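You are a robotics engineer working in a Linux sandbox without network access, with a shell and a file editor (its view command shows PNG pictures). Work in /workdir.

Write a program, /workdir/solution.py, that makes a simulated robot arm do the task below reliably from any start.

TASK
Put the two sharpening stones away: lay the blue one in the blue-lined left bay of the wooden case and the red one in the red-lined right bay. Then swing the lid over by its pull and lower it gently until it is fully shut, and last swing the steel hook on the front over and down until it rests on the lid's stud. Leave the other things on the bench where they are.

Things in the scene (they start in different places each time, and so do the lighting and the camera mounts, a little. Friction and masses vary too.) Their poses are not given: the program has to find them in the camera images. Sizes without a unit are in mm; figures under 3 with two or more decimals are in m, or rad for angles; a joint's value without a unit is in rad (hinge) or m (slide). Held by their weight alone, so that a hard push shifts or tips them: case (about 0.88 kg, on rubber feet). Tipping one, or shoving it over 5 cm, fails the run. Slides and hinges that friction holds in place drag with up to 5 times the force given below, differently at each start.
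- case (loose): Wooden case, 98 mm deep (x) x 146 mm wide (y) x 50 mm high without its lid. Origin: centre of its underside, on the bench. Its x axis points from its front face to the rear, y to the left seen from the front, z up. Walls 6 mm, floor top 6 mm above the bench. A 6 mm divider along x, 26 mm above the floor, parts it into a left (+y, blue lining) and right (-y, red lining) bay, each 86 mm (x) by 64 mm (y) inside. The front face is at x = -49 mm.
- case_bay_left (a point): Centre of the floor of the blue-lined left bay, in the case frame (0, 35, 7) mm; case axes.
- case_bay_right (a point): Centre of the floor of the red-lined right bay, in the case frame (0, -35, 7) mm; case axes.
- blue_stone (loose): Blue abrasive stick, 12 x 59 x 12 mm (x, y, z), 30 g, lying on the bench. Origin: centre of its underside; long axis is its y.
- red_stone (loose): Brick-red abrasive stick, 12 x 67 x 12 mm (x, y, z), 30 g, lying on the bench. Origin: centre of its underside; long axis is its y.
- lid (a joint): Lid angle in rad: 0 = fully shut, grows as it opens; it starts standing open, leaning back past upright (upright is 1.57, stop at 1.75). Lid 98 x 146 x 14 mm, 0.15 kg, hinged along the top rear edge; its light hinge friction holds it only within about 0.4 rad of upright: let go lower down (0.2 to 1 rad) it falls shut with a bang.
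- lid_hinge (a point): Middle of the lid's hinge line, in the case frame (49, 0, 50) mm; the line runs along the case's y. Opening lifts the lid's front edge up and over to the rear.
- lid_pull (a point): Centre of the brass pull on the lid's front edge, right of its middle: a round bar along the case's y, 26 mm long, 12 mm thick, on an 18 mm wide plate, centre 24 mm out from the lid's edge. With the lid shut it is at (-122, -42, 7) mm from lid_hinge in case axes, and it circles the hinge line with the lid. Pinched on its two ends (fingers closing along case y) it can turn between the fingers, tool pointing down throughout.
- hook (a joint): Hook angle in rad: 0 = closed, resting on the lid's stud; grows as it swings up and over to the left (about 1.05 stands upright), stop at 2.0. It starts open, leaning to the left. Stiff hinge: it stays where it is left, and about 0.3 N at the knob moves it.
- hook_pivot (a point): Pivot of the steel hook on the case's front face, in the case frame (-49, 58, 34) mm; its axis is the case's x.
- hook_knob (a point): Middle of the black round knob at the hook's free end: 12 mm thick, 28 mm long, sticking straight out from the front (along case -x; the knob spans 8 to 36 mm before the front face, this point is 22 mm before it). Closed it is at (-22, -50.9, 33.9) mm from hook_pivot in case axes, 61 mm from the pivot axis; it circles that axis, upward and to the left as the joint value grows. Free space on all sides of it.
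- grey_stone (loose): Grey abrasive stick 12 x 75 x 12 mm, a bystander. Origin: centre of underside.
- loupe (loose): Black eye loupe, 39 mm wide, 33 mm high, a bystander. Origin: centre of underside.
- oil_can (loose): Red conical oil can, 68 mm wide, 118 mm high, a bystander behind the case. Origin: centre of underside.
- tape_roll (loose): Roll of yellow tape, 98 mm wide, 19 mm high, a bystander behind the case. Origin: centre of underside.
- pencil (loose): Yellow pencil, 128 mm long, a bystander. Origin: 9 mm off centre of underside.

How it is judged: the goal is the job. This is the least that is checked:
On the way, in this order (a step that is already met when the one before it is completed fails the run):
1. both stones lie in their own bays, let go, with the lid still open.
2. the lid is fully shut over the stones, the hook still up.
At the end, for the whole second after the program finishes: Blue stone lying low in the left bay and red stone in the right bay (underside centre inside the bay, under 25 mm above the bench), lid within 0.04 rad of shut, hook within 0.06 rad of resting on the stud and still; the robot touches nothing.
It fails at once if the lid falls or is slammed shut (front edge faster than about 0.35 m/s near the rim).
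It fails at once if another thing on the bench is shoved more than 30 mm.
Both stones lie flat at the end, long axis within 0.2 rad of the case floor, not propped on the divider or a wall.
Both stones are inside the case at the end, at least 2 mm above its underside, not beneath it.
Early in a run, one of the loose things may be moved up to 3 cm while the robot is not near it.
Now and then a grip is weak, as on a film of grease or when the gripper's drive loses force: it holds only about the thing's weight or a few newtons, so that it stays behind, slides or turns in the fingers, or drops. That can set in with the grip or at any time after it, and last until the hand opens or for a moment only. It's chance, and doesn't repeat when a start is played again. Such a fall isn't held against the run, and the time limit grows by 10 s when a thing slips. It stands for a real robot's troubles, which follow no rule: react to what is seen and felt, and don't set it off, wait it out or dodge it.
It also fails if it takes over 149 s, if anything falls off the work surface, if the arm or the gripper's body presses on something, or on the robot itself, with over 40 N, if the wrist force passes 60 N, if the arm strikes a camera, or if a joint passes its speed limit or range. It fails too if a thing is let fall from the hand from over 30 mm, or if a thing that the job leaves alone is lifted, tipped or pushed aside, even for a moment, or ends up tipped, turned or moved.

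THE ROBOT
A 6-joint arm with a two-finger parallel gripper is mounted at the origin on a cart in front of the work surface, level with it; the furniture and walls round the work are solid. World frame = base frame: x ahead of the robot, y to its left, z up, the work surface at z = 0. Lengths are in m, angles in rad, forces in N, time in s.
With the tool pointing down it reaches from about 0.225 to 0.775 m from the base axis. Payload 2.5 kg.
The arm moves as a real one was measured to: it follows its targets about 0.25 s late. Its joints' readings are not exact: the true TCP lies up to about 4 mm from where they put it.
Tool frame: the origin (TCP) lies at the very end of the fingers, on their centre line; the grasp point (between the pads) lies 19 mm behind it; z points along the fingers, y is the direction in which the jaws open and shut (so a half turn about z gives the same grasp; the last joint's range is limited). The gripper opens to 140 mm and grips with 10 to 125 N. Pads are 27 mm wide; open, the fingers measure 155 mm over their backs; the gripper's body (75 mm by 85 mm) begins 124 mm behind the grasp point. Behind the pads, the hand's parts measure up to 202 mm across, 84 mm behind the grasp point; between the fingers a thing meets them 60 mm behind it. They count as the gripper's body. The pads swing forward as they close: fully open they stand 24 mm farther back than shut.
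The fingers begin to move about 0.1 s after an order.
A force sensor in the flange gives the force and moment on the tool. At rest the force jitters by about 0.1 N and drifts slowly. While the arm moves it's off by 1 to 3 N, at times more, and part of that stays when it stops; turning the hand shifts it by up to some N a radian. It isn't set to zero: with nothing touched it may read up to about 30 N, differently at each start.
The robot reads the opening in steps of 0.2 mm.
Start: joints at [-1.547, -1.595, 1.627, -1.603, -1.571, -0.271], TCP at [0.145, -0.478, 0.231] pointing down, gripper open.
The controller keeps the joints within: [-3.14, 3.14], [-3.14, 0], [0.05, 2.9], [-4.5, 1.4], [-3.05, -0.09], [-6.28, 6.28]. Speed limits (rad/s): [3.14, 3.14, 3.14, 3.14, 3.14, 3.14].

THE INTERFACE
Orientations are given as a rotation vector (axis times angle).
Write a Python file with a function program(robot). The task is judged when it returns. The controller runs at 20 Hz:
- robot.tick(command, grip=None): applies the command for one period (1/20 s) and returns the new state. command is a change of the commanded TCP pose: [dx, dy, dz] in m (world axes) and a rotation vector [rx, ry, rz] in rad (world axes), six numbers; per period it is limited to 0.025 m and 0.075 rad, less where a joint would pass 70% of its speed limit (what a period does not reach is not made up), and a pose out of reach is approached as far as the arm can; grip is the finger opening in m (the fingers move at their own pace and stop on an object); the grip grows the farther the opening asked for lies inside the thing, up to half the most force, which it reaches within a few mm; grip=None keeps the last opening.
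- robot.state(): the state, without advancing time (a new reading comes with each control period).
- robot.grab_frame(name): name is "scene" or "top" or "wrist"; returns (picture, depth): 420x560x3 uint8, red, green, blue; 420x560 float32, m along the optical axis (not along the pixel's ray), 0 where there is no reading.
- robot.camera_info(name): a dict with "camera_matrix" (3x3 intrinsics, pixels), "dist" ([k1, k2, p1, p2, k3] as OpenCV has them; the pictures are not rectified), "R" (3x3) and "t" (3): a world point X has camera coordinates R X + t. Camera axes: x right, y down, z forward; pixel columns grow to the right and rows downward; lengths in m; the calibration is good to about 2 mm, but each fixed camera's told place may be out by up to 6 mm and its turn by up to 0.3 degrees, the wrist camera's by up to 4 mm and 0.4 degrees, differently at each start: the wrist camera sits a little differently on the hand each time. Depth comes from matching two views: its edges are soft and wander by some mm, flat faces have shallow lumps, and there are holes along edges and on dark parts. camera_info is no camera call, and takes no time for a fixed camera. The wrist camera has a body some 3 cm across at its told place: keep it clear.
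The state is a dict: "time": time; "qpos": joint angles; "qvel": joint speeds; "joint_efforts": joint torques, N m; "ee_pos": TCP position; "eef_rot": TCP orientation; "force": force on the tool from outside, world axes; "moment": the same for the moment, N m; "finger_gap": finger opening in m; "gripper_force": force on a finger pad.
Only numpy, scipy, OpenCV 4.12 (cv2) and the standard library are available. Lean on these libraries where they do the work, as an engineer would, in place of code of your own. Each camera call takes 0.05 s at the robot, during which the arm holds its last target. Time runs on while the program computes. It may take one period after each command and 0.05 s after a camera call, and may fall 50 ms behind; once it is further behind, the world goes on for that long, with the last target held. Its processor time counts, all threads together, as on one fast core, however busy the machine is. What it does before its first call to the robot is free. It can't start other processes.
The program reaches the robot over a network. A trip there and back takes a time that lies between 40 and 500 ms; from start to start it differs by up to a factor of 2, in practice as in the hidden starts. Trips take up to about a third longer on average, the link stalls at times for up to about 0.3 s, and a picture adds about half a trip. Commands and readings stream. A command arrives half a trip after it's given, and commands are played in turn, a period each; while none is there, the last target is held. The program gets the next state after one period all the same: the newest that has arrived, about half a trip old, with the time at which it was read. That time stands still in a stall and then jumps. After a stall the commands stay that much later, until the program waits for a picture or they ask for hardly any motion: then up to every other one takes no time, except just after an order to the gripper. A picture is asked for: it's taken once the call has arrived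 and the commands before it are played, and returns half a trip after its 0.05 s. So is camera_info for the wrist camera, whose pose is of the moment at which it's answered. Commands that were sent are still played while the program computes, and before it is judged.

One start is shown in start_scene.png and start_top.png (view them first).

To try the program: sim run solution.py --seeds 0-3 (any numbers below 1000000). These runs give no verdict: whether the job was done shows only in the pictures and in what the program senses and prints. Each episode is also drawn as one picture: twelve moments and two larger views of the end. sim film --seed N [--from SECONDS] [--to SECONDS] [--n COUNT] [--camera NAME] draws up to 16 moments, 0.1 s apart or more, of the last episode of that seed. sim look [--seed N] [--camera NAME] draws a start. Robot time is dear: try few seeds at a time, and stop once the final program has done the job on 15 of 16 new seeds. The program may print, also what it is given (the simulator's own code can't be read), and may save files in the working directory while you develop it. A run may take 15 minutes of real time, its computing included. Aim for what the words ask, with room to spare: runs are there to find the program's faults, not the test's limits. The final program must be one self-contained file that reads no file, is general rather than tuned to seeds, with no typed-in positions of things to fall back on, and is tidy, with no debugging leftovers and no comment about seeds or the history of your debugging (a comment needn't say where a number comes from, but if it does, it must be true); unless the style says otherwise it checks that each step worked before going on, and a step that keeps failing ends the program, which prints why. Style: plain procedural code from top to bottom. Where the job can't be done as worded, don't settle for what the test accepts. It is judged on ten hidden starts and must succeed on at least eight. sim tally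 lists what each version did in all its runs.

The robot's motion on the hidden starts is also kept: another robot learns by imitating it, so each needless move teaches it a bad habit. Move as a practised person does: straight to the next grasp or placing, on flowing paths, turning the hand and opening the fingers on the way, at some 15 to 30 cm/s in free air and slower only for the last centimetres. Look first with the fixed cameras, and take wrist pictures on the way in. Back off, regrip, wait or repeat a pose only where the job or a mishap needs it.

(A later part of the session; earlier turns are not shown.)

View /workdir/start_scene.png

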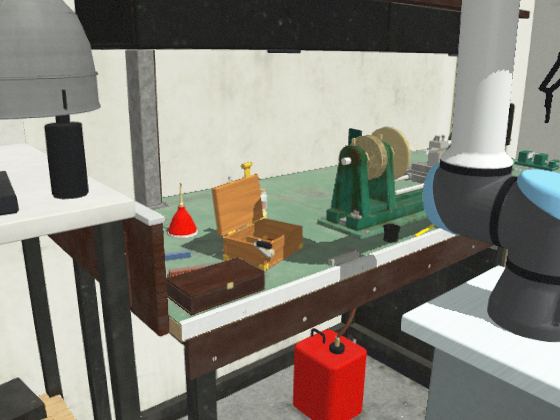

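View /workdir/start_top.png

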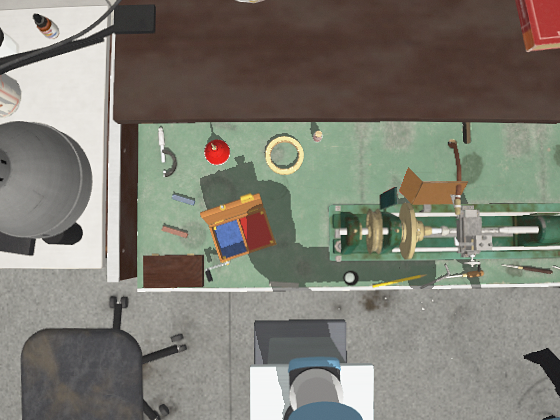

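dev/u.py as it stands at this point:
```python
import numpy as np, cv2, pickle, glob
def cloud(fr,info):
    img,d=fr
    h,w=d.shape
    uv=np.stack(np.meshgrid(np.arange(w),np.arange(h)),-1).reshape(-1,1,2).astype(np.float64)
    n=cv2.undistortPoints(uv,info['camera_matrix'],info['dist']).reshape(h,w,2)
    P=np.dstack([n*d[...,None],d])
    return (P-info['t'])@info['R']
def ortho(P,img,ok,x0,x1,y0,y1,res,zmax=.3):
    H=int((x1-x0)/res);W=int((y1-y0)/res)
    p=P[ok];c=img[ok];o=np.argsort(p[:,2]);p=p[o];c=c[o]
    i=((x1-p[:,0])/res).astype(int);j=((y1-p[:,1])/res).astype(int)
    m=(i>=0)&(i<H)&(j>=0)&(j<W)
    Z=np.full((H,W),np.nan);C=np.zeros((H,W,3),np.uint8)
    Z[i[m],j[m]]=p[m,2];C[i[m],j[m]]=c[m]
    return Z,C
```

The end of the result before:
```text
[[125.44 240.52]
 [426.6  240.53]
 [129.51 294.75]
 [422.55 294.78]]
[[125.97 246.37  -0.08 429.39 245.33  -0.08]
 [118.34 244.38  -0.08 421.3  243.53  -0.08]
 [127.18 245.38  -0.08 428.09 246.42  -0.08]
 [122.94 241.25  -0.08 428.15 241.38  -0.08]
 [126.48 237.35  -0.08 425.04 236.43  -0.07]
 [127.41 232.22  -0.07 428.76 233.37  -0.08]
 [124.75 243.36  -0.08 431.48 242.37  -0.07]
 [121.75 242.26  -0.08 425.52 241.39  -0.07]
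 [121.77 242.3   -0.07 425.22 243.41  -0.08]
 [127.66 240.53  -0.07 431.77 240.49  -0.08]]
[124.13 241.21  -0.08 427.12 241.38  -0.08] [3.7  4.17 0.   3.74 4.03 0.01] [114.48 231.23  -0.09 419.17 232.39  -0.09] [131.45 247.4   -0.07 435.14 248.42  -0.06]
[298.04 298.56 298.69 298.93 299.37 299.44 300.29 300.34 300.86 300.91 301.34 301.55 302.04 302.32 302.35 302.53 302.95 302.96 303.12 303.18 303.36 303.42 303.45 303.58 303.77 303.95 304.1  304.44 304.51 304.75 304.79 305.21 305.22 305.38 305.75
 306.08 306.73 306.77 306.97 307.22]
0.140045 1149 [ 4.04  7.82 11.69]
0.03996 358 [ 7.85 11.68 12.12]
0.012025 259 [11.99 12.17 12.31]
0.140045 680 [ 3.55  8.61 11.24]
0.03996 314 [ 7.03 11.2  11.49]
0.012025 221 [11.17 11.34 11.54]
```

```bash
cd /workdir; cat > dev/prof.py <<'E'
import sys;sys.path.insert(0,'dev')
from u import *
from scipy.spatial.transform import Rotation as Ro
np.set_printoptions(linewidth=250,precision=0,suppress=True)
D=pickle.load(open(sorted(glob.glob('data/ex*'))[1],'rb'))
for k in (4,2):
  s=D['shots'][k];R=Ro.from_rotvec(s['s2']['eef_rot']).as_matrix();P=(cloud(s['f'],s['i'])-s['s2']['ee_pos'])@R*1000
  m=cv2.erode(((s['f'][0].max(2)<60)&(s['f'][1]>0)).astype(np.uint8),np.ones((3,3)))>0
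  p=P[m];print(s['s']['finger_gap'])
  for h in range(0,150,8):
    q=p[(-p[:,2]>h)&(-p[:,2]<h+8)]
    if len(q)>10:print(h,len(q),np.percentile(q[:,1],[1,99]),np.percentile(q[:,0],[50,98]))
for f in sorted(glob.glob('data/ex*')):
  D=pickle.load(open(f,'rb'));L=D['log']
  t=np.array([l[3]['time'] for l in L]);e=np.array([l[3]['ee_pos'] for l in L]);q=np.array([l[0] for l in L])
  n=100;print(np.c_[np.arange(n,n+24),t[n:n+24]*1000,q[n:n+24,2]*1e4,e[n:n+24,2]*1e4].T)
  for s in D['shots'][2:]:print(np.round((s['s']['ee_pos']-s['s2']['ee_pos'])*1000,2).tolist(),end='')
  print()
  s=D['shots'][5];h=cv2.cvtColor(s['f'][0],cv2.COLOR_RGB2HSV)
  cv2.imwrite('dev/a.png',np.hstack([cv2.applyColorMap(np.clip(((h[...,0].astype(int)+10)%180)*6,0,255).astype(np.uint8),cv2.COLORMAP_TURBO),cv2.applyColorMap(h[...,1],cv2.COLORMAP_TURBO)]))
h=cv2.cvtColor(D['shots'][4]['f'][0],cv2.COLOR_RGB2HSV)
for n,(u,v) in dict(red=(500,260),blue=(500,352),rl=(180,220),bl=(290,230),wood=(200,172),wood2=(125,230),lid=(275,350),box=(500,100),knob=(387,135),bench=(300,100),shadow=(130,100),grey=(220,30)).items():print(n,h[v-1:v+2,u-1:u+2].reshape(-1,3).mean(0))
E
python3 dev/prof.py
```

```text
0.012025
0 35 [-11.  13.] [11. 12.]
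8 106 [-11.  18.] [11. 12.]
16 102 [-11.  18.] [11. 12.]
24 148 [-12.  13.] [11. 12.]
32 145 [-12.  19.] [11. 12.]
40 177 [-11.  19.] [11. 12.]
48 203 [-14.  19.] [11. 12.]
56 234 [-12.  18.] [11. 15.]
64 883 [-17.  19.] [ 9. 17.]
72 1555 [-31.  35.] [10. 17.]
80 3728 [-35.  37.] [ 3. 11.]
88 2403 [-37.  40.] [10. 11.]
96 2851 [-39.  41.] [10. 11.]
104 3940 [-41.  44.] [10. 11.]
112 4618 [-43.  46.] [10. 11.]
120 4528 [-45.  48.] [10. 11.]
128 4077 [-47.  51.] [10. 11.]
136 3370 [-49.  52.] [11. 16.]
144 1483 [-17.  20.] [15. 16.]
0.03996
0 44 [-99.  65.] [ 8. 12.]
8 157 [-56.  63.] [ 9. 12.]
16 263 [-37.  28.] [10. 12.]
24 249 [-25.  29.] [ 9. 12.]
32 309 [-39.  32.] [ 8. 12.]
40 384 [-42.  33.] [11. 12.]
48 400 [-25.  34.] [ 8. 12.]
56 400 [-23.  31.] [ 7. 12.]
64 753 [-28.  31.] [ 5. 15.]
72 1120 [-41.  50.] [11. 17.]
80 3745 [-48.  50.] [ 3. 11.]
88 1737 [-50.  52.] [10. 11.]
96 2194 [-49.  53.] [10. 11.]
104 3163 [-51.  54.] [10. 11.]
112 3265 [-51.  55.] [10. 11.]
120 4052 [-53.  56.] [10. 11.]
128 3193 [-53.  56.] [10. 11.]
136 2763 [-54.  57.] [11. 16.]
144 1302 [-20.  24.] [15. 16.]
[[ 100.  101.  102.  103.  104.  105.  106.  107.  108.  109.  110.  111.  112.  113.  114.  115.  116.  117.  118.  119.  120.  121.  122.  123.]
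 [6467. 6517. 6575. 6625. 6675. 6725. 6775. 6825. 6850. 6900. 6950. 7025. 7075. 7108. 7142. 7192. 7242. 7292. 7342. 7400. 7450. 7500. 7567. 9208.]
 [1478. 1397. 1303. 1202. 1098.  997.  903.  822.  757.  715.  700.  700.  700.  700.  700.  700.  700.  700.  700.  700.  700.  700.  700.  704.]
 [1601. 1601. 1600. 1600. 1600. 1600. 1600. 1596. 1592. 1576. 1549. 1480. 1418. 1370. 1317. 1233. 1146. 1059.  977.  894.  837.  796.  758.  700.]]
[-0.0, -0.02, 0.07][0.0, 0.0, 0.0][-0.01, 0.05, 0.01][-0.0, 0.05, 0.01][-0.02, -0.01, -0.06][0.0, 0.0, 0.0][0.04, -0.01, 0.01]
[[ 100.  101.  102.  103.  104.  105.  106.  107.  108.  109.  110.  111.  112.  113.  114.  115.  116.  117.  118.  119.  120.  121.  122.  123.]
 [6783. 6800. 6850. 6900. 6950. 7092. 7167. 7217. 7267. 7283. 7283. 7333. 7383. 7433. 7567. 7608. 7658. 7708. 7758. 7775. 7808. 7858. 7908. 7983.]
 [1600. 1585. 1543. 1478. 1397. 1303. 1202. 1098.  997.  903.  822.  757.  715.  700.  700.  700.  700.  700.  700.  700.  700.  700.  700.  700.]
 [1609. 1608. 1607. 1604. 1603. 1601. 1600. 1600. 1600. 1600. 1600. 1600. 1600. 1597. 1544. 1507. 1452. 1383. 1305. 1278. 1225. 1148. 1071.  960.]]
[-0.01, -0.02, 0.07][0.0, 0.0, 0.0][0.0, 0.04, 0.02][-0.01, 0.08, -0.01][-0.02, 0.0, -0.05][0.0, 0.0, 0.0][0.01, -0.03, 0.0]
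red [  8.  87. 206.]
blue [108.  45. 190.]
rl [  2. 186. 122.]
bl [110. 126. 197.]
wood [ 14. 146. 139.]
wood2 [ 13. 138. 117.]
lid [ 13. 144. 138.]
box [  8. 126.  98.]
knob [125.  12.  64.]
bench [ 60.  39. 194.]
shadow [ 62.  38. 109.]
grey [ 22.  12. 227.]
```

```bash
cd /workdir; cat > dev/lag.py <<'E'
import sys;sys.path.insert(0,'dev')
from u import *
from scipy.optimize import least_squares
from scipy import signal
for f in sorted(glob.glob('data/ex*')):
  D=pickle.load(open(f,'rb'));L=D['log']
  t=np.array([l[3]['time'] for l in L]);e=np.array([l[3]['ee_pos'] for l in L]);q=np.array([l[0] for l in L])
  cuts=[0]+list(np.nonzero(np.diff(t)>.7)[0]+1)+[len(t)]
  for a,b in zip(cuts[1:],cuts[2:]):
    tt=np.arange(0,(b-a)*.05+1,.005);q0=e[a]
    u=np.array([np.interp(tt,np.arange(b-a)*.05,q[a:b,k]-q0[k]) for k in range(3)]).T
    def res(p,show=False):
      den=[p[2],p[1],1];bb,aa=signal.bilinear([1],den,200);y=signal.lfilter(bb,aa,u,axis=0)
      y=np.array([np.interp(t[a:b]-t[a]-p[0],tt,y[:,k]) for k in range(3)]).T
      return ((y+q0-e[a:b])*1000).ravel()
    r=least_squares(res,[.4,.15,.004],bounds=([0,0,1e-5],[2,1,.1]),x_scale=[.1,.1,.01]);print(b-a,r.x.round(4),r.fun.std().round(2))
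E
python3 dev/lag.py
```

```text
57 [0.4584 0.1728 0.0013] 0.53
25 [0.4554 0.2162 0.0115] 0.12
25 [0.469  0.1955 0.0097] 0.18
30 [0.3541 0.3298 0.0764] 0.8
62 [0.48   0.2596 0.0178] 2.37
25 [0.4362 0.2361 0.0643] 0.11
25 [0.4405 0.2613 0.0432] 0.24
30 [0.3859 0.2905 0.0351] 0.4
```

```bash
cd /workdir; cat > solution.py <<'E'
"""Put two sharpening stones into their case, shut its lid and close its hook.

The top camera gives rough places; the wrist camera measures each thing on the way in.
A hand pose is [x, y, z, yaw, tilt]: yaw is the side on which the wrist camera sits, and a
positive tilt leans the hand's top to that side. Lengths are in m, angles in rad.
"""
from types import SimpleNamespace

import cv2
import numpy as np
from scipy.optimize import least_squares
from scipy.spatial.transform import Rotation

DT = 0.05
FAST, BRISK, SLOW = 0.27, 0.16, 0.05        # m/s: free air, near things, last centimetres
TURN_RATE = 1.3
SETTLE = 9                                  # periods the arm needs to catch up with its target
TRIES = 4

STONE_SIDE = 0.012
STONE_LENGTH = {"blue": 0.059, "red": 0.067}
BAY_Y = {"blue": 0.035, "red": -0.035}
FLOOR_Z, DIVIDER_Z, RIM_Z = 0.007, 0.032, 0.050
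HINGE = np.array([0.049, 0.0, 0.050])
PULL = np.array([-0.122, -0.042, 0.007])    # from the hinge, lid shut
PIVOT = np.array([-0.049, 0.058, 0.034])
KNOB = np.array([-0.022, -0.0509, 0.0339])  # from the pivot, hook closed
PULL_LENGTH, KNOB_WIDTH = 0.026, 0.012

CARRY_Z = 0.115                             # carries a stone over the rim and the hook
ABOVE_LID_Z = 0.195
LID_TILT = 0.15                             # keeps the wrist back from the shelf over the bench
STONE_OPENING, PULL_OPENING, KNOB_OPENING = 0.030, 0.050, 0.030
SQUEEZE = 0.0015


class Failure(Exception):
    """A step kept failing; the message says which."""


# ---------------------------------------------------------------- geometry

def turn(axis, angle):
    return Rotation.from_euler(axis, angle).as_matrix()


def hand_matrix(pose):
    return turn("z", pose[3]) @ turn("y", pose[4]) @ turn("x", np.pi)


def box_corners(low, high):
    return np.array(np.meshgrid(*zip(low, high))).reshape(3, -1).T


def from_case(case, points):
    """Case frame to world; a case is [x, y, z, yaw]."""
    return np.asarray(points) @ turn("z", case[3]).T + case[:3]


def to_case(case, points):
    return (points - case[:3]) @ turn("z", case[3])


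def on_lid(points, angle):
    return HINGE + points @ turn("y", angle).T


def on_hook(points, angle):
    return PIVOT + points @ turn("x", -angle).T


def case_pose(case, point, tilt=0.0):
    """Hand pose at a point of the case: jaws along its y, camera before its front."""
    return np.r_[from_case(case, point), case[3] - np.pi, tilt]


def stone_yaw(stone, case):
    """Of the two hand yaws that fit a stone, the one nearer to the yaw it is laid down with."""
    middle = case[3] - 0.7 * np.pi
    return middle + (np.arctan2(stone.axis[1], stone.axis[0]) - middle + np.pi / 2) % np.pi - np.pi / 2


def at_height(pose, z):
    return np.r_[pose[:2], z, pose[3:]]


# ---------------------------------------------------------------- motion

def follow(arm, poses, grip=None, hold=0, alarm=None):
    """Stream poses, then hold the last. Returns False as soon as alarm(state) is true."""
    for pose in list(poses) + [poses[-1]] * hold:
        twist = Rotation.from_matrix(hand_matrix(pose) @ hand_matrix(arm.pose).T).as_rotvec()
        arm.state = arm.robot.tick(np.r_[pose[:3] - arm.pose[:3], twist], grip)
        arm.pose = pose
        if alarm and alarm(arm.state):
            return False
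    return True


def blend(start, legs):
    """Poses, one a period, along legs of (pose, speed), with rounded corners and ends."""
    poses, times = [start], [0.0]
    for pose, speed in legs:
        step = pose - poses[-1]
        times.append(times[-1] + max(np.linalg.norm(step[:3]) / speed,
                                     np.linalg.norm(step[3:]) / TURN_RATE, 1e-3))
        poses.append(pose)
    window = np.hanning(9)[1:-1]
    clock = np.arange(1 - len(window), np.ceil(times[-1] / DT) + len(window)) * DT
    return np.transpose([np.convolve(np.interp(clock, times, values), window / window.sum(), "valid")
                         for values in np.transpose(poses)])[1:]


def move(arm, legs, grip=None, hold=0, alarm=None):
    return follow(arm, blend(arm.pose, legs), grip, hold, alarm)


def wait(arm, periods, grip=None, alarm=None):
    return follow(arm, [arm.pose] * periods, grip, alarm=alarm)


def pushed(arm, limit):
    """An alarm for a force that differs from the present one by more than limit."""
    rest = arm.state["force"].copy()
    return lambda state: np.linalg.norm(state["force"] - rest) > limit


def yield_to_contact(arm):
    """Take the target back to where the hand was last felt to be."""
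    move(arm, [(np.r_[arm.state["ee_pos"], arm.pose[3:]], FAST)])


def pinch(arm, width):
    """Close lightly on a thing of the given width. Returns whether it is held."""
    wait(arm, 30, width - SQUEEZE, alarm=lambda state: state["gripper_force"] > 4)
    return arm.state["gripper_force"] > 1


def empty(width):
    """An alarm for fingers that no longer hold a thing of the given width."""
    return lambda state: state["gripper_force"] < 0.2 and state["finger_gap"] < width - SQUEEZE + 0.0004


# ---------------------------------------------------------------- cameras

def make_camera(info):
    grid = np.dstack(np.meshgrid(np.arange(560.0), np.arange(420.0)))
    flat = cv2.undistortPoints(grid.reshape(-1, 1, 2), info["camera_matrix"], info["dist"])
    rays = np.dstack([flat.reshape(grid.shape), np.ones(grid.shape[:2])]).astype(np.float32)
    return SimpleNamespace(rays=rays, matrix=info["camera_matrix"], dist=info["dist"],
                           axes=info["R"].T, eye=-info["R"].T @ info["t"])


def make_view(frame, camera, axes, eye):
    """A picture as world points and masks of the colours that matter."""
    picture, depth = frame
    hue, sat, val = cv2.split(cv2.cvtColor(picture, cv2.COLOR_RGB2HSV))
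    points = cv2.transform(camera.rays * depth[..., None], np.c_[axes, eye])
    return SimpleNamespace(
        rays=camera.rays, focal=camera.matrix[0, 0], axes=axes, eye=eye, points=points,
        known=depth > 0, sat=sat, val=val,
        bench=(hue > 35) & (hue < 90) & (sat > 15),
        wood=(hue > 10) & (hue < 20) & (sat > 110) & (val > 35),
        colour={"blue": (hue > 95) & (hue < 130) & (sat > 18) & (val > 45),
                "red": ((hue < 11) | (hue > 170)) & (sat > 45) & (val > 45)})


def top_view(arm):
    return make_view(arm.robot.grab_frame("top"), arm.top, arm.top.axes, arm.top.eye)


def fingertip_pixel(grey, expected, side):
    """Where the inner corner of the dark fingertip on this side (-1 or 1) shows."""
    u, v = np.round(expected).astype(int)
    patch = grey[v - 25:v + 50, u - 25:u + 26][:, ::side].astype(float)
    floor, finger = np.median(patch[45:65, :8]), np.median(patch[45:65, 40:])
    dark = np.clip((floor - patch) / max(floor - finger, 1), 0, 1)

    def edge(line):
        first = np.argmax(line > 0.6)
        return first + 1.5 - line[first - 2:first + 2].sum()

    column = int(np.median([edge(row) for row in dark[45:60]]))
    top = np.median([edge(line) for line in dark.T[column + 5:column + 12]])
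    rows = np.arange(int(top) + 4, int(top) + 30)
    slope, offset = np.polyfit(rows, [edge(dark[row]) for row in rows], 1)
    return u + side * (slope * top + offset - 25), v - 25 + top


def calibrate_wrist(arm):
    """The wrist camera in the tool frame, corrected so that the open fingertips are where it sees them."""
    camera = make_camera(arm.robot.camera_info("wrist"))
    grey = cv2.cvtColor(arm.robot.grab_frame("wrist")[0], cv2.COLOR_RGB2GRAY)
    hand = hand_matrix(arm.pose)
    axes, eye = hand.T @ camera.axes, hand.T @ (camera.eye - arm.pose[:3])
    tips = np.array([[0.0135, side * arm.state["finger_gap"] / 2, -0.0252] for side in (-1, 1)])

    def tip_pixels(fix):
        seen = (tips - eye - fix[:3]) @ axes @ turn("z", fix[3])
        return cv2.projectPoints(seen, np.zeros(3), np.zeros(3), camera.matrix, camera.dist)[0][:, 0]

    found = [fingertip_pixel(grey, pixel, side) for pixel, side in zip(tip_pixels(np.zeros(4)), (-1, 1))]
    fix = least_squares(lambda fix: (tip_pixels(fix) - found).ravel(), np.zeros(4)).x
    if np.linalg.norm(fix[:3]) > 0.012:
        raise Failure("the fingertips are not where the wrist camera should see them")
    camera.axes, camera.eye = axes @ turn("z", fix[3]), eye + fix[:3]
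    return camera


def wrist_view(arm):
    """A wrist picture with the arm at rest, levelled on the bench, whose height it also gives."""
    for _ in range(TRIES):
        frame = arm.robot.grab_frame("wrist")
        arm.state = arm.robot.state()
        if np.linalg.norm(arm.state["ee_pos"] - arm.pose[:3]) < 0.0004:
            break
    tcp, hand = arm.state["ee_pos"], Rotation.from_rotvec(arm.state["eef_rot"]).as_matrix()
    view = make_view(frame, arm.wrist, hand @ arm.wrist.axes, tcp + hand @ arm.wrist.eye)
    bench = view.points[view.bench & view.known & (abs(view.points[..., 2]) < 0.012)][::20] - tcp
    if len(bench) < 100:
        raise Failure("the wrist camera does not see the bench")
    plane = least_squares(lambda p: bench[:, :2] @ p[:2] + p[2] - bench[:, 2], [0, 0, -tcp[2]],
                          loss="cauchy", f_scale=0.002).x
    level = Rotation.from_rotvec([-plane[1], plane[0], 0]).as_matrix()
    view.axes, view.eye = level @ view.axes, tcp + level @ (view.eye - tcp)
    view.points = cv2.transform(view.points, np.c_[level, tcp - level @ tcp])
    view.bench_z = tcp[2] + plane[2]
    return view


# ---------------------------------------------------------------- finding things

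def grow(mask, pixels):
    return cv2.dilate(mask.astype(np.uint8), np.ones((2 * pixels + 1,) * 2, np.uint8)) > 0


def blobs(view, mask, least):
    """World points of each patch of the mask with at least so many pixels, largest first."""
    _, labels, stats, _ = cv2.connectedComponentsWithStats(mask.astype(np.uint8), connectivity=4)
    order = 1 + np.argsort(-stats[1:, cv2.CC_STAT_AREA])
    patches = [view.points[(labels == k) & view.known] for k in order[:12] if stats[k, cv2.CC_STAT_AREA] >= least]
    return [points for points in patches if len(points) > least / 2]


def within_reach(view, top):
    """Mask of what stands on the bench, below the given height, where the hand can get at it."""
    x, y, z = cv2.split(view.points)
    return view.known & (z > -0.015) & (z < top) & (np.hypot(x, y) > 0.225) & (np.hypot(x, y) < 0.775)


def find_case(view):
    """Rough pose of the open case from its two linings in a top view."""
    low = within_reach(view, 0.035)
    blue, red = ([points.mean(0) for points in blobs(view, view.colour[name] & low & (view.sat > 70), 250)]
                 for name in ("blue", "red"))
    for left in blue:
        for right in red:
            across = left - right
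            if abs(np.linalg.norm(across) - 0.070) < 0.015:
                return np.r_[(left + right)[:2] / 2, 0.0, np.arctan2(-across[0], across[1])]
    raise Failure("the top camera does not see the open case")


def stick(points):
    """Centre, long axis and size of a stone from points on its upper faces."""
    mean = points.mean(0, dtype=float)
    along, across = np.linalg.eigh(np.cov(points[:, :2].T))[1].T[::-1]
    s, t = (points[:, :2] - mean[:2]) @ along, (points[:, :2] - mean[:2]) @ across
    slope = np.polyfit(s, points[:, 2], 1)[0]
    (s0, s1), (t0, t1) = np.percentile(s, [1, 99]), np.percentile(t, [4, 96])
    top = np.percentile(points[:, 2] - slope * (s - (s0 + s1) / 2), 65)
    stretch = np.hypot(1, slope)
    centre = np.r_[mean[:2] + along * (s0 + s1) / 2 + across * (t0 + t1) / 2, top - STONE_SIDE / 2 * stretch]
    return SimpleNamespace(centre=centre, axis=np.r_[along, slope] / stretch,
                           length=(s1 - s0) * stretch, width=t1 - t0)


def find_stone(view, name, case, least):
    """The stone of this colour, on the bench or in the case, or None."""
    mask = view.colour[name] & within_reach(view, 0.085)
    x, y, z = to_case(case, view.points[mask]).T
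    mask[mask] = (abs(x) > 0.049) | (abs(y) > 0.073) | (z > FLOOR_Z + 0.006)
    mask = ~grow(~mask, 1) if least > 100 else mask
    sticks = [stick(points) for points in blobs(view, mask, least)]
    sticks = [s for s in sticks if 0.5 < s.length / STONE_LENGTH[name] < 1.25 and 0.005 < s.width < 0.020]
    return min(sticks, key=lambda s: abs(s.length - STONE_LENGTH[name]), default=None)


def outline(view, inner, outer):
    """Points of the image plane on the edge of one mask where the other mask lies beyond it."""
    near, found = grow(outer, 1), []
    for a, b in ((np.s_[:-1], np.s_[1:]), (np.s_[:, :-1], np.s_[:, 1:])):
        edge = (inner[a] != inner[b]) & np.where(inner[a], near[b], near[a])
        found.append((view.rays[a][edge] + view.rays[b][edge])[:, :2] / 2)
    found = np.concatenate(found)
    return found[::1 + len(found) // 600]


def outside(view, corners, spots):
    """How many pixels each spot lies outside the picture of a convex body (negative: inside)."""
    seen = (corners - view.eye) @ view.axes
    seen = seen[:, :2] / seen[:, 2:]
    hull = seen[cv2.convexHull(seen.astype(np.float32), returnPoints=False)[:, 0]]
    sides = np.roll(hull, -1, 0) - hull
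    normals = sides[:, ::-1] * [1, -1] / np.linalg.norm(sides, axis=1)[:, None]
    return (spots @ normals.T - (hull * normals).sum(1)).max(1) * view.focal


def measure_case(view, guess):
    """Pose of the case and angle of its lid: roughly from depth, then exactly from the outlines."""
    def near(mask, reach):
        points = view.points[mask & view.known & ~grow(~mask, 1)][::15]
        x, y, _ = to_case(guess, points).T
        return points[(abs(x) < reach) & (abs(y) < 0.12)]

    def as_case(p):
        return np.array([p[0], p[1], view.bench_z, p[2]])

    def beyond(points, centre_y, half_x, half_y):
        return np.hypot(np.maximum(abs(points[:, 0]) - half_x, 0),
                        np.maximum(abs(points[:, 1] - centre_y) - half_y, 0))

    wood = near(view.wood, 0.13)
    if len(wood) < 100:
        raise Failure("the wrist camera does not see the case")
    lining = {name: view.colour[name] & (view.sat > 90) & (view.points[..., 2] < view.bench_z + FLOOR_Z + 0.005)
              for name in BAY_Y}
    floors = {name: near(mask, 0.08) for name, mask in lining.items()}
    walls, lid = wood[wood[:, 2] < view.bench_z + 0.055], wood[wood[:, 2] > view.bench_z + 0.059]

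    def depth_errors(p):
        case = as_case(p)
        errors = [beyond(to_case(case, floors[name]), BAY_Y[name], 0.043, 0.032) for name in BAY_Y]
        errors += [beyond(to_case(case, walls), 0, 0.049, 0.073), beyond(to_case(case, lid), 0, 1, 0.073)]
        return np.concatenate(errors + [0.01 * (p - guess[[0, 1, 3]])]) * 1000

    def lid_errors(case, angle):
        x, _, z = ((to_case(case, lid) - HINGE) @ turn("y", angle)).T
        return np.maximum(abs(x + 0.049) - 0.049, abs(z - 0.007) - 0.007) * 1000

    rough = least_squares(depth_errors, guess[[0, 1, 3]], loss="soft_l1", x_scale=[1, 1, 15]).x
    angle = min(np.arange(0, 1.8, 0.04), key=lambda a: np.minimum(abs(lid_errors(as_case(rough), a)), 10).sum())
    border = outline(view, view.wood, view.bench)
    seams = {name: outline(view, view.wood, view.colour[name] & grow(lining[name], 3)) for name in BAY_Y}
    body = box_corners((-0.049, -0.073, 0), (0.049, 0.073, RIM_Z))
    slab = box_corners((-0.098, -0.073, 0), (0, 0.073, 0.014))
    rim = box_corners((-0.043, -0.067, RIM_Z), (0.043, 0.067, RIM_Z))[::2]

    def outline_errors(p):
        case = as_case(p)
        errors = [np.minimum(outside(view, from_case(case, body), border),
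                             outside(view, from_case(case, on_lid(slab, p[3])), border)),
                  lid_errors(case, p[3])]
        for name, y in BAY_Y.items():
            bay = box_corners((-0.043, y - 0.032, FLOOR_Z), (0.043, y + 0.032, DIVIDER_Z))
            errors.append(np.max([outside(view, from_case(case, window), seams[name])
                                  for window in (bay[::2], bay[1::2], rim)], axis=0))
        return np.concatenate(errors)

    best = np.r_[rough, angle]
    for pixels in (4.0, 1.0):
        fit = least_squares(outline_errors, best, loss="cauchy", f_scale=pixels, x_scale=[1, 1, 15, 15], max_nfev=12)
        best = fit.x
    if np.mean(abs(fit.fun) < 2) < 0.4:
        raise Failure("the case's shape does not fit the wrist picture")
    return as_case(best), best[3]


def measure_hook(view, case):
    """Angle of the hook from its black knob: roughly from depth, then exactly from the outline."""
    black = (view.sat < 70) & (view.val < 110) & ~view.bench
    x, y, z = (to_case(case, view.points[black & view.known]) - PIVOT).T
    on_arc = (abs(x - KNOB[0]) < 0.012) & (abs(np.hypot(y, z) - np.hypot(*KNOB[1:])) < 0.009) & (z > 0.02)
    if on_arc.sum() < 60:
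        raise Failure("the wrist camera does not see the hook's knob")
    rough = np.median(np.arctan2(z[on_arc], -y[on_arc])) - np.arctan2(KNOB[2], -KNOB[1])
    ring = np.linspace(0, 2 * np.pi, 24, endpoint=False)
    knob = KNOB + np.array([[end, 0.006 * np.cos(a), 0.006 * np.sin(a)] for end in (-0.014, 0.014) for a in ring])
    spots = outline(view, black, ~black)
    spots = spots[abs(outside(view, from_case(case, on_hook(knob, rough)), spots)) < 8]
    return rough


def stone_in_hand(view, name, pose):
    """The held stone with its centre measured from the TCP, or None."""
    mask = view.colour[name] & view.known
    mask &= ~grow(~mask, 2)
    points = view.points[mask] - pose[:3]
    x, y, z = (points @ hand_matrix(pose)).T
    points = points[(abs(x) < 0.07) & (abs(y) < 0.008) & (z > -0.04) & (z < 0.05)]
    return stick(points) if len(points) > 100 else None


def lies_in_bay(stone, name, case):
    if stone is None:
        return False
    x, y, z = to_case(case, stone.centre)
    return (abs(x) < 0.043 and abs(y - BAY_Y[name]) < 0.032
            and z < FLOOR_Z + STONE_SIDE / 2 + 0.004 and abs(stone.axis[2]) < 0.12)


# ---------------------------------------------------------------- the steps

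def round_the_lid(case, pose):
    """Poses at carrying height between one beside the case and the case's front half."""
    x, y, _ = to_case(case, pose[:3])
    side = np.copysign(0.135, y)
    points = [[x, side if x > 0.02 and 0.073 < abs(y) < 0.135 else y, CARRY_Z]]
    if x > 0.02 and abs(y) > 0.073:
        points.append([-0.010, side, CARRY_Z])
    return [np.r_[from_case(case, point), pose[3:]] for point in points]


def with_turn(start, poses):
    """The same places, with the hand turning evenly from start's yaw to the last one's."""
    way = np.cumsum(np.linalg.norm(np.diff([start[:3]] + [pose[:3] for pose in poses], axis=0), axis=1)) + 1e-9
    return [np.r_[pose[:3], start[3:] + (poses[-1][3:] - start[3:]) * done / way[-1]]
            for pose, done in zip(poses, way)]


def go_over_stone(arm, stone, case):
    """Move to where the wrist camera has the stone in full view, just ahead of the fingertips."""
    yaw = stone_yaw(stone, case)
    hover = np.r_[stone.centre - turn("z", yaw) @ [0.015, 0, 0], yaw, 0]
    hover[2] = max(stone.centre[2] + 0.07, CARRY_Z - 0.02)
    if arm.pose[2] > ABOVE_LID_Z - 0.02:
        back = (arm.pose - hover)[:2]
        back *= min(1, 0.04 / np.linalg.norm(back))
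        legs = [(np.r_[hover[:2] + back, ABOVE_LID_Z - 0.02, hover[3:]], FAST)]
    else:
        risen = at_height(arm.pose, CARRY_Z - 0.01)
        way = with_turn(risen, round_the_lid(case, hover)[:0:-1] + [hover])
        legs = [(risen, BRISK)] + [(pose, FAST) for pose in way[:-1]]
    move(arm, legs + [(hover, BRISK)], STONE_OPENING, SETTLE)


def choose_grasp(view, stone, case):
    """Hand pose on the stone, as near its middle as the case and its lid leave room for."""
    wood = view.points[view.wood & view.known & ~grow(~view.wood, 2)][::3]
    yaw = stone_yaw(stone, case)
    options = []
    for shift in (0, 0.006, -0.006, 0.012, -0.012, 0.018, -0.018):
        pose = np.r_[stone.centre + shift * stone.axis, yaw, 0]
        pose[2] = max(pose[2] - 0.003, view.bench_z + 0.003)
        x, y, z = ((wood - pose[:3]) @ hand_matrix(pose)).T
        half_x = np.select([z < -0.138, z < -0.060], [0.043, 0.025], 0.016)
        half_y = np.where(z < -0.060, 0.060, STONE_OPENING / 2 + 0.009)
        options.append((np.sum((abs(x) < half_x) & (abs(y) < half_y) & (z < 0.001)) // 5, len(options), pose))
    return min(options)[2]


def put_away(arm, name, stone, case):
    """One try at carrying a stone to its bay. Returns the case's pose and whether it was laid down."""
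    go_over_stone(arm, stone, case)
    view = wrist_view(arm)
    stone = find_stone(view, name, case, 150)
    if stone is None:
        print(f"the {name} stone is not under the hand")
        return case, False

    grasp = choose_grasp(view, stone, case)
    if not move(arm, [(at_height(grasp, grasp[2] + 0.035), BRISK), (grasp, SLOW)], hold=4, alarm=pushed(arm, 10)):
        print(f"the hand met something on its way to the {name} stone")
        yield_to_contact(arm)
        return case, False
    if not pinch(arm, STONE_SIDE):
        print(f"the fingers missed the {name} stone")
        return case, False

    way = round_the_lid(case, grasp)
    lifted = at_height(way[0], CARRY_Z - 0.015)
    way = with_turn(lifted, way[1:] + [case_pose(case, [-0.010, BAY_Y[name], CARRY_Z])])
    legs = [(at_height(grasp, grasp[2] + 0.02), BRISK), (lifted, FAST)] + [(pose, FAST) for pose in way]
    if not move(arm, legs, hold=SETTLE, alarm=empty(STONE_SIDE)):
        print(f"the {name} stone slipped out of the fingers")
        return case, False

    view = wrist_view(arm)
    case, _ = measure_case(view, case)
    held = stone_in_hand(view, name, arm.pose)
    if held is None:
        print(f"the {name} stone is no longer in the hand")
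        return case, False
    lowest = held.centre[2] - (STONE_SIDE + abs(held.axis[2]) * STONE_LENGTH[name]) / 2
    ahead = held.centre @ turn("z", case[3])[:, 0]
    place = case_pose(case, [min(-ahead, 0.008), BAY_Y[name], FLOOR_Z + max(0.001 - lowest, 0.003)])
    legs = [(at_height(place, CARRY_Z - 0.04), BRISK), (at_height(place, place[2] + 0.02), BRISK), (place, SLOW)]
    if not move(arm, legs, hold=6, alarm=pushed(arm, 6)):
        yield_to_contact(arm)
    wait(arm, 5, STONE_OPENING)
    return case, True


def search_from_top(arm, name, case):
    """Draw the arm back out of the top camera's way and look for a stone."""
    risen = at_height(arm.pose, ABOVE_LID_Z)
    aside = np.r_[from_case(case, [-0.15, -0.12, ABOVE_LID_Z]), risen[3:]]
    move(arm, [(risen, FAST), (aside, FAST)], STONE_OPENING, SETTLE)
    stone = find_stone(top_view(arm), name, case, 25)
    if stone is None:
        raise Failure(f"the {name} stone is nowhere to be seen")
    return stone


def look_over_case(arm, case):
    """Rise to where both bays and the pull show. Returns the view, the case and the lid's angle."""
    over = case_pose(case, [0.030, PULL[1], ABOVE_LID_Z], LID_TILT)
    clear = at_height(arm.pose, max(arm.pose[2], 0.07))
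    if abs(to_case(case, arm.pose[:3])[1]) > 0.073:
        clear[2] = ABOVE_LID_Z - 0.02
    path = blend(arm.pose, [(clear, BRISK), (np.r_[(clear[:2] + over[:2]) / 2, ABOVE_LID_Z - 0.02, over[3:]], FAST),
                            (over, BRISK)])
    low = np.sum(path[:, 2] < 0.07)
    follow(arm, path[:low + 1])
    follow(arm, path[low:], PULL_OPENING, SETTLE)
    view = wrist_view(arm)
    return (view, *measure_case(view, case))


def swing(arm, pose_at, start, radius, speed, width):
    """Carry a pinched handle along its arc down to angle 0, and on until its stop is felt."""
    short = 0.0015 / radius
    lost = empty(width)
    periods = int(1.6 * (start - short) * radius / speed / DT) + 10
    u = np.linspace(0, 1, periods + 1)[1:]
    angles = short + (start - short) * (1 - u) ** 3 * (1 + 3 * u)
    if not follow(arm, [pose_at(angle) for angle in angles], alarm=lost):
        return False
    touched = pushed(arm, 4)
    creep = [pose_at(angle) for angle in np.arange(short, -0.003 / radius, -0.002 * DT / radius)]
    follow(arm, creep, alarm=lambda state: touched(state) or lost(state))
    return not lost(arm.state)


def lower_lid(arm, case, angle):
    """One try at swinging the lid shut by its pull."""
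    def pose_at(a):
        pose = case_pose(case, on_lid(PULL, a), LID_TILT)
        pose[:3] += hand_matrix(pose) @ [0, 0, 0.011]
        return pose

    grasp = pose_at(angle)
    move(arm, [(at_height(grasp, grasp[2] + 0.022), BRISK), (grasp, SLOW)], PULL_OPENING, 5)
    if not (pinch(arm, PULL_LENGTH) and swing(arm, pose_at, angle, 0.122, 0.09, PULL_LENGTH)):
        print("the pull slipped out of the fingers")
    wait(arm, 5, PULL_OPENING)


def look_at_hook(arm, case, angle):
    """Rise to above where the knob should be. Returns the case and the lid's and hook's angles."""
    over = case_pose(case, [-0.060, on_hook(KNOB, angle)[1], CARRY_Z + 0.01])
    risen = at_height(arm.pose, max(arm.pose[2] + 0.02, CARRY_Z - 0.01))
    move(arm, [(risen, BRISK), (over, FAST)], hold=SETTLE)
    view = wrist_view(arm)
    case, lid = measure_case(view, case)
    return case, lid, measure_hook(view, case)


def close_hook(arm, case, angle):
    """One try at swinging the hook onto the stud by its knob."""
    def pose_at(a):
        return case_pose(case, on_hook(KNOB, a) + [-0.006, 0, -0.008])

    grasp = pose_at(angle)
    move(arm, [(at_height(grasp, grasp[2] + 0.028), BRISK), (grasp, SLOW)], KNOB_OPENING, 5)
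    if not (pinch(arm, KNOB_WIDTH) and swing(arm, pose_at, angle, 0.061, 0.07, KNOB_WIDTH)):
        print("the knob slipped out of the fingers")
    wait(arm, 5, KNOB_OPENING)


def do_job(robot):
    state = robot.state()
    camera_side = Rotation.from_rotvec(state["eef_rot"]).apply([1, 0, 0])
    arm = SimpleNamespace(robot=robot, state=state, top=make_camera(robot.camera_info("top")),
                          pose=np.r_[state["ee_pos"], np.arctan2(camera_side[1], camera_side[0]), 0])
    arm.wrist = calibrate_wrist(arm)
    view = top_view(arm)
    case = find_case(view)
    stones = {name: find_stone(view, name, case, 25) for name in BAY_Y}
    if None in stones.values():
        raise Failure("the top camera does not see both stones")

    for _ in range(TRIES):
        for name in sorted(stones, key=lambda name: stones[name].centre[0]):
            case, laid = put_away(arm, name, stones[name], case)
        view, case, lid = look_over_case(arm, case)
        stones = {name: find_stone(view, name, case, 150) for name in BAY_Y}
        stones = {name: stone for name, stone in stones.items() if not lies_in_bay(stone, name, case)}
        print(stones)
        break

    lower_lid(arm, case, lid)
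    case, lid, hook = look_at_hook(arm, case, 1.8)
    print(lid, hook)
    close_hook(arm, case, hook)
    case, lid, hook = look_at_hook(arm, case, 0)
    print(lid, hook)


def program(robot):
    try:
        do_job(robot)
        print("done: stones in their bays, lid shut, hook closed")
    except Failure as reason:
        print(f"stopped: {reason}")
E
cat > dev/off.py <<'E'
import sys,time;sys.path[:0]=['.','dev']
import numpy as np,cv2,pickle,glob
import solution as S
from types import SimpleNamespace as NS
from scipy.spatial.transform import Rotation as Ro
np.set_printoptions(linewidth=250,precision=4,suppress=True)
def draw(view,img,case,lid,arm,hook=None):
    img=cv2.resize(img[...,::-1],None,fx=2,fy=2,interpolation=cv2.INTER_CUBIC)
    def pr(p): return cv2.projectPoints((S.from_case(case,p)-view.eye)@view.axes,np.zeros(3),np.zeros(3),arm.wrist.matrix,arm.wrist.dist)[0][:,0]*2+.5
    def box(c,col):
        q=pr(c)
        for i in range(8):
            for b in (1,2,4):
                if not i&b: cv2.line(img,tuple((q[i]*16).astype(int)),tuple((q[i|b]*16).astype(int)),col,1,cv2.LINE_AA,4)
    box(S.box_corners((-.049,-.073,0),(.049,.073,.05)),(255,0,255))
    box(S.on_lid(S.box_corners((-.098,-.073,0),(0,.073,.014)),lid),(255,255,0))
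    box(S.on_lid(S.PULL,lid)+S.box_corners((-.006,-.013,0),(.006,.013,0)),(255,0,0))
    if hook is not None: box(S.on_hook(S.KNOB,hook)+S.box_corners((-.014,-.006,0),(.014,.006,0)),(0,0,255))
    return img
if __name__=='__main__':
 o=[]
 for f in sorted(glob.glob('data/ex*')):
  D=pickle.load(open(f,'rb'));sh=D['shots'];cur=[sh[1]]
  rb=NS(grab_frame=lambda n:cur[0]['f'],camera_info=lambda n:cur[0]['i'],state=lambda:cur[0]['s'])
  st=sh[1]['s'];x=Ro.from_rotvec(st['eef_rot']).apply([1,0,0])
  arm=NS(robot=rb,state=st,top=S.make_camera(sh[0]['i']),pose=np.r_[st['ee_pos'],np.arctan2(x[1],x[0]),0])
  arm.wrist=S.calibrate_wrist(arm);print(arm.wrist.eye)
  cur[0]=sh[0];v=S.top_view(arm);c0=S.find_case(v);print(c0,[S.find_stone(v,n,c0,25) for n in S.BAY_Y])
  for k in (2,4,5,6,8):
    cur[0]=sh[k];arm.pose=np.r_[sh[k]['s']['ee_pos'],0,0];t=time.process_time();v=S.wrist_view(arm);t1=time.process_time()
    print(k,[S.find_stone(v,n,c0,150) for n in S.BAY_Y])
    if k==2:continue
    t2=time.process_time();c,l=S.measure_case(v,c0);t3=time.process_time();h=S.measure_hook(v,c);print(k,c,l,h,t1-t,t3-t2)
    print('   ',np.abs([S.measure_case(v,c0+d)[0]-c for d in ([.035,0,0,.1],[-.035,0,0,-.1],[0,.035,0,.1],[0,-.035,0,-.1])]).max(1))
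    if k>5:o.append(draw(v,sh[k]['f'][0],c,l,arm,h)[100:700,:900])
 cv2.imwrite('dev/a.png',np.vstack([np.hstack(o[:2]),np.hstack(o[2:])]))
E
OPENBLAS_NUM_THREADS=1 python3 dev/off.py
```

View /workdir/dev/a.png

```text
[ 0.0755  0.003  -0.224 ]
[0.4863 0.1956 0.     0.354 ] [namespace(centre=array([0.5707, 0.3327, 0.0029]), axis=array([0.0684, 0.9949, 0.0737]), length=np.float64(0.05459938716749139), width=np.float64(0.010797534135482368)), namespace(centre=array([0.4968, 0.3465, 0.0039]), axis=array([-0.0259,  0.998 , -0.0573]), length=np.float64(0.06495200040586623), width=np.float64(0.009993090070843742))]
2 [None, namespace(centre=array([0.5031, 0.3392, 0.005 ]), axis=array([-0.0551,  0.9985, -0.0027]), length=np.float64(0.042061346687129554), width=np.float64(0.01014254432445652))]
4 [None, namespace(centre=array([0.5001, 0.3515, 0.0052]), axis=array([0.1734, 0.9825, 0.0679]), length=np.float64(0.038249811563430866), width=np.float64(0.008723007865739705))]
4 [ 0.4912  0.1861 -0.0011  0.359 ] 1.7335035725840584 1.6985855953556401 0.015625119000000076 0.17427983299999994
    [0. 0. 0. 0.]
5 [None, namespace(centre=array([0.5025, 0.3367, 0.0057]), axis=array([-0.0102,  0.9998,  0.0169]), length=np.float64(0.06501019100177824), width=np.float64(0.009281113620118527))]
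5 [ 0.4917  0.1857 -0.0011  0.3423] 1.7244341591546162 1.670449154781273 0.02138544600000003 0.19428156500000027
    [0. 0. 0. 0.]
6 [None, namespace(centre=array([0.5029, 0.3369, 0.0063]), axis=array([-0.0073,  0.9999,  0.0105]), length=np.float64(0.06414110116162226), width=np.float64(0.008789554715163773))]
6 [ 0.4919  0.1864 -0.0005  0.3502] 1.7305208047806973 1.6831842735637939 0.016469979000000023 0.1722583009999994
    [0. 0. 0. 0.]
8 [namespace(centre=array([0.563 , 0.3082, 0.0038]), axis=array([-0.0011,  0.9985, -0.0549]), length=np.float64(0.04616408217121636), width=np.float64(0.007292900384613703)), None]
8 [ 0.4908  0.1863 -0.0011  0.345 ] 1.7039904985707188 1.6929992511155538 0.13979721599999984 0.16795555300000053
    [0. 0. 0. 0.]
[ 0.0763 -0.0005 -0.2234]
[0.4982 0.1471 0.     0.0644] [namespace(centre=array([0.5791, 0.3573, 0.0069]), axis=array([-0.1582,  0.9867,  0.0388]), length=np.float64(0.05744945438740279), width=np.float64(0.011442026816132019)), namespace(centre=array([0.5019, 0.0849, 0.0198]), axis=array([-0.9959, -0.0761, -0.0483]), length=np.float64(0.06774378616006997), width=np.float64(0.010425578393613076))]
2 [namespace(centre=array([0.5852, 0.3693, 0.0046]), axis=array([-0.1544,  0.9879,  0.0158]), length=np.float64(0.05642121770698169), width=np.float64(0.010152143367943678)), namespace(centre=array([0.5084, 0.3526, 0.0044]), axis=array([0.3404, 0.9403, 0.0066]), length=np.float64(0.05701721013906819), width=np.float64(0.010437470991085721))]
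4 [namespace(centre=array([0.585 , 0.3671, 0.0048]), axis=array([-0.1474,  0.989 ,  0.0083]), length=np.float64(0.05701271451013832), width=np.float64(0.010972668321813324)), namespace(centre=array([0.509 , 0.3547, 0.0052]), axis=array([0.3492, 0.9366, 0.0276]), length=np.float64(0.06450975818885361), width=np.float64(0.009730912614031669))]
4 [ 0.4946  0.1454 -0.0014  0.073 ] 1.7215667547059366 1.6436857546331842 0.020913087000000274 0.14118165100000013
    [0. 0. 0. 0.]
5 [None, namespace(centre=array([0.4003, 0.2816, 0.0299]), axis=array([-0.9959, -0.0906,  0.0052]), length=np.float64(0.07633377670319139), width=np.float64(0.016414902294876455))]
5 [ 0.495   0.1447 -0.0014  0.0638] 1.7189200005350314 1.6267852017618634 0.019337579000000105 0.14819676599999987
    [0. 0. 0. 0.]
6 [namespace(centre=array([0.5871, 0.3638, 0.005 ]), axis=array([-0.1592,  0.987 ,  0.0227]), length=np.float64(0.048295317818772575), width=np.float64(0.011436711944139467)), namespace(centre=array([0.5071, 0.3463, 0.0055]), axis=array([0.3584, 0.9321, 0.0512]), length=np.float64(0.046837788485494046), width=np.float64(0.009017444201171532))]
6 [ 0.4958  0.1454 -0.0011  0.0712] 1.7176877100237096 1.6425141091446627 0.016469145000000296 0.12864228299999958
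    [0. 0. 0. 0.]
8 [None, None]
8 [ 0.4942  0.1453 -0.0014  0.064 ] 1.7196257500805585 1.6452775663295067 0.014428859000000571 0.13425904600000038
    [0. 0. 0. 0.]
```

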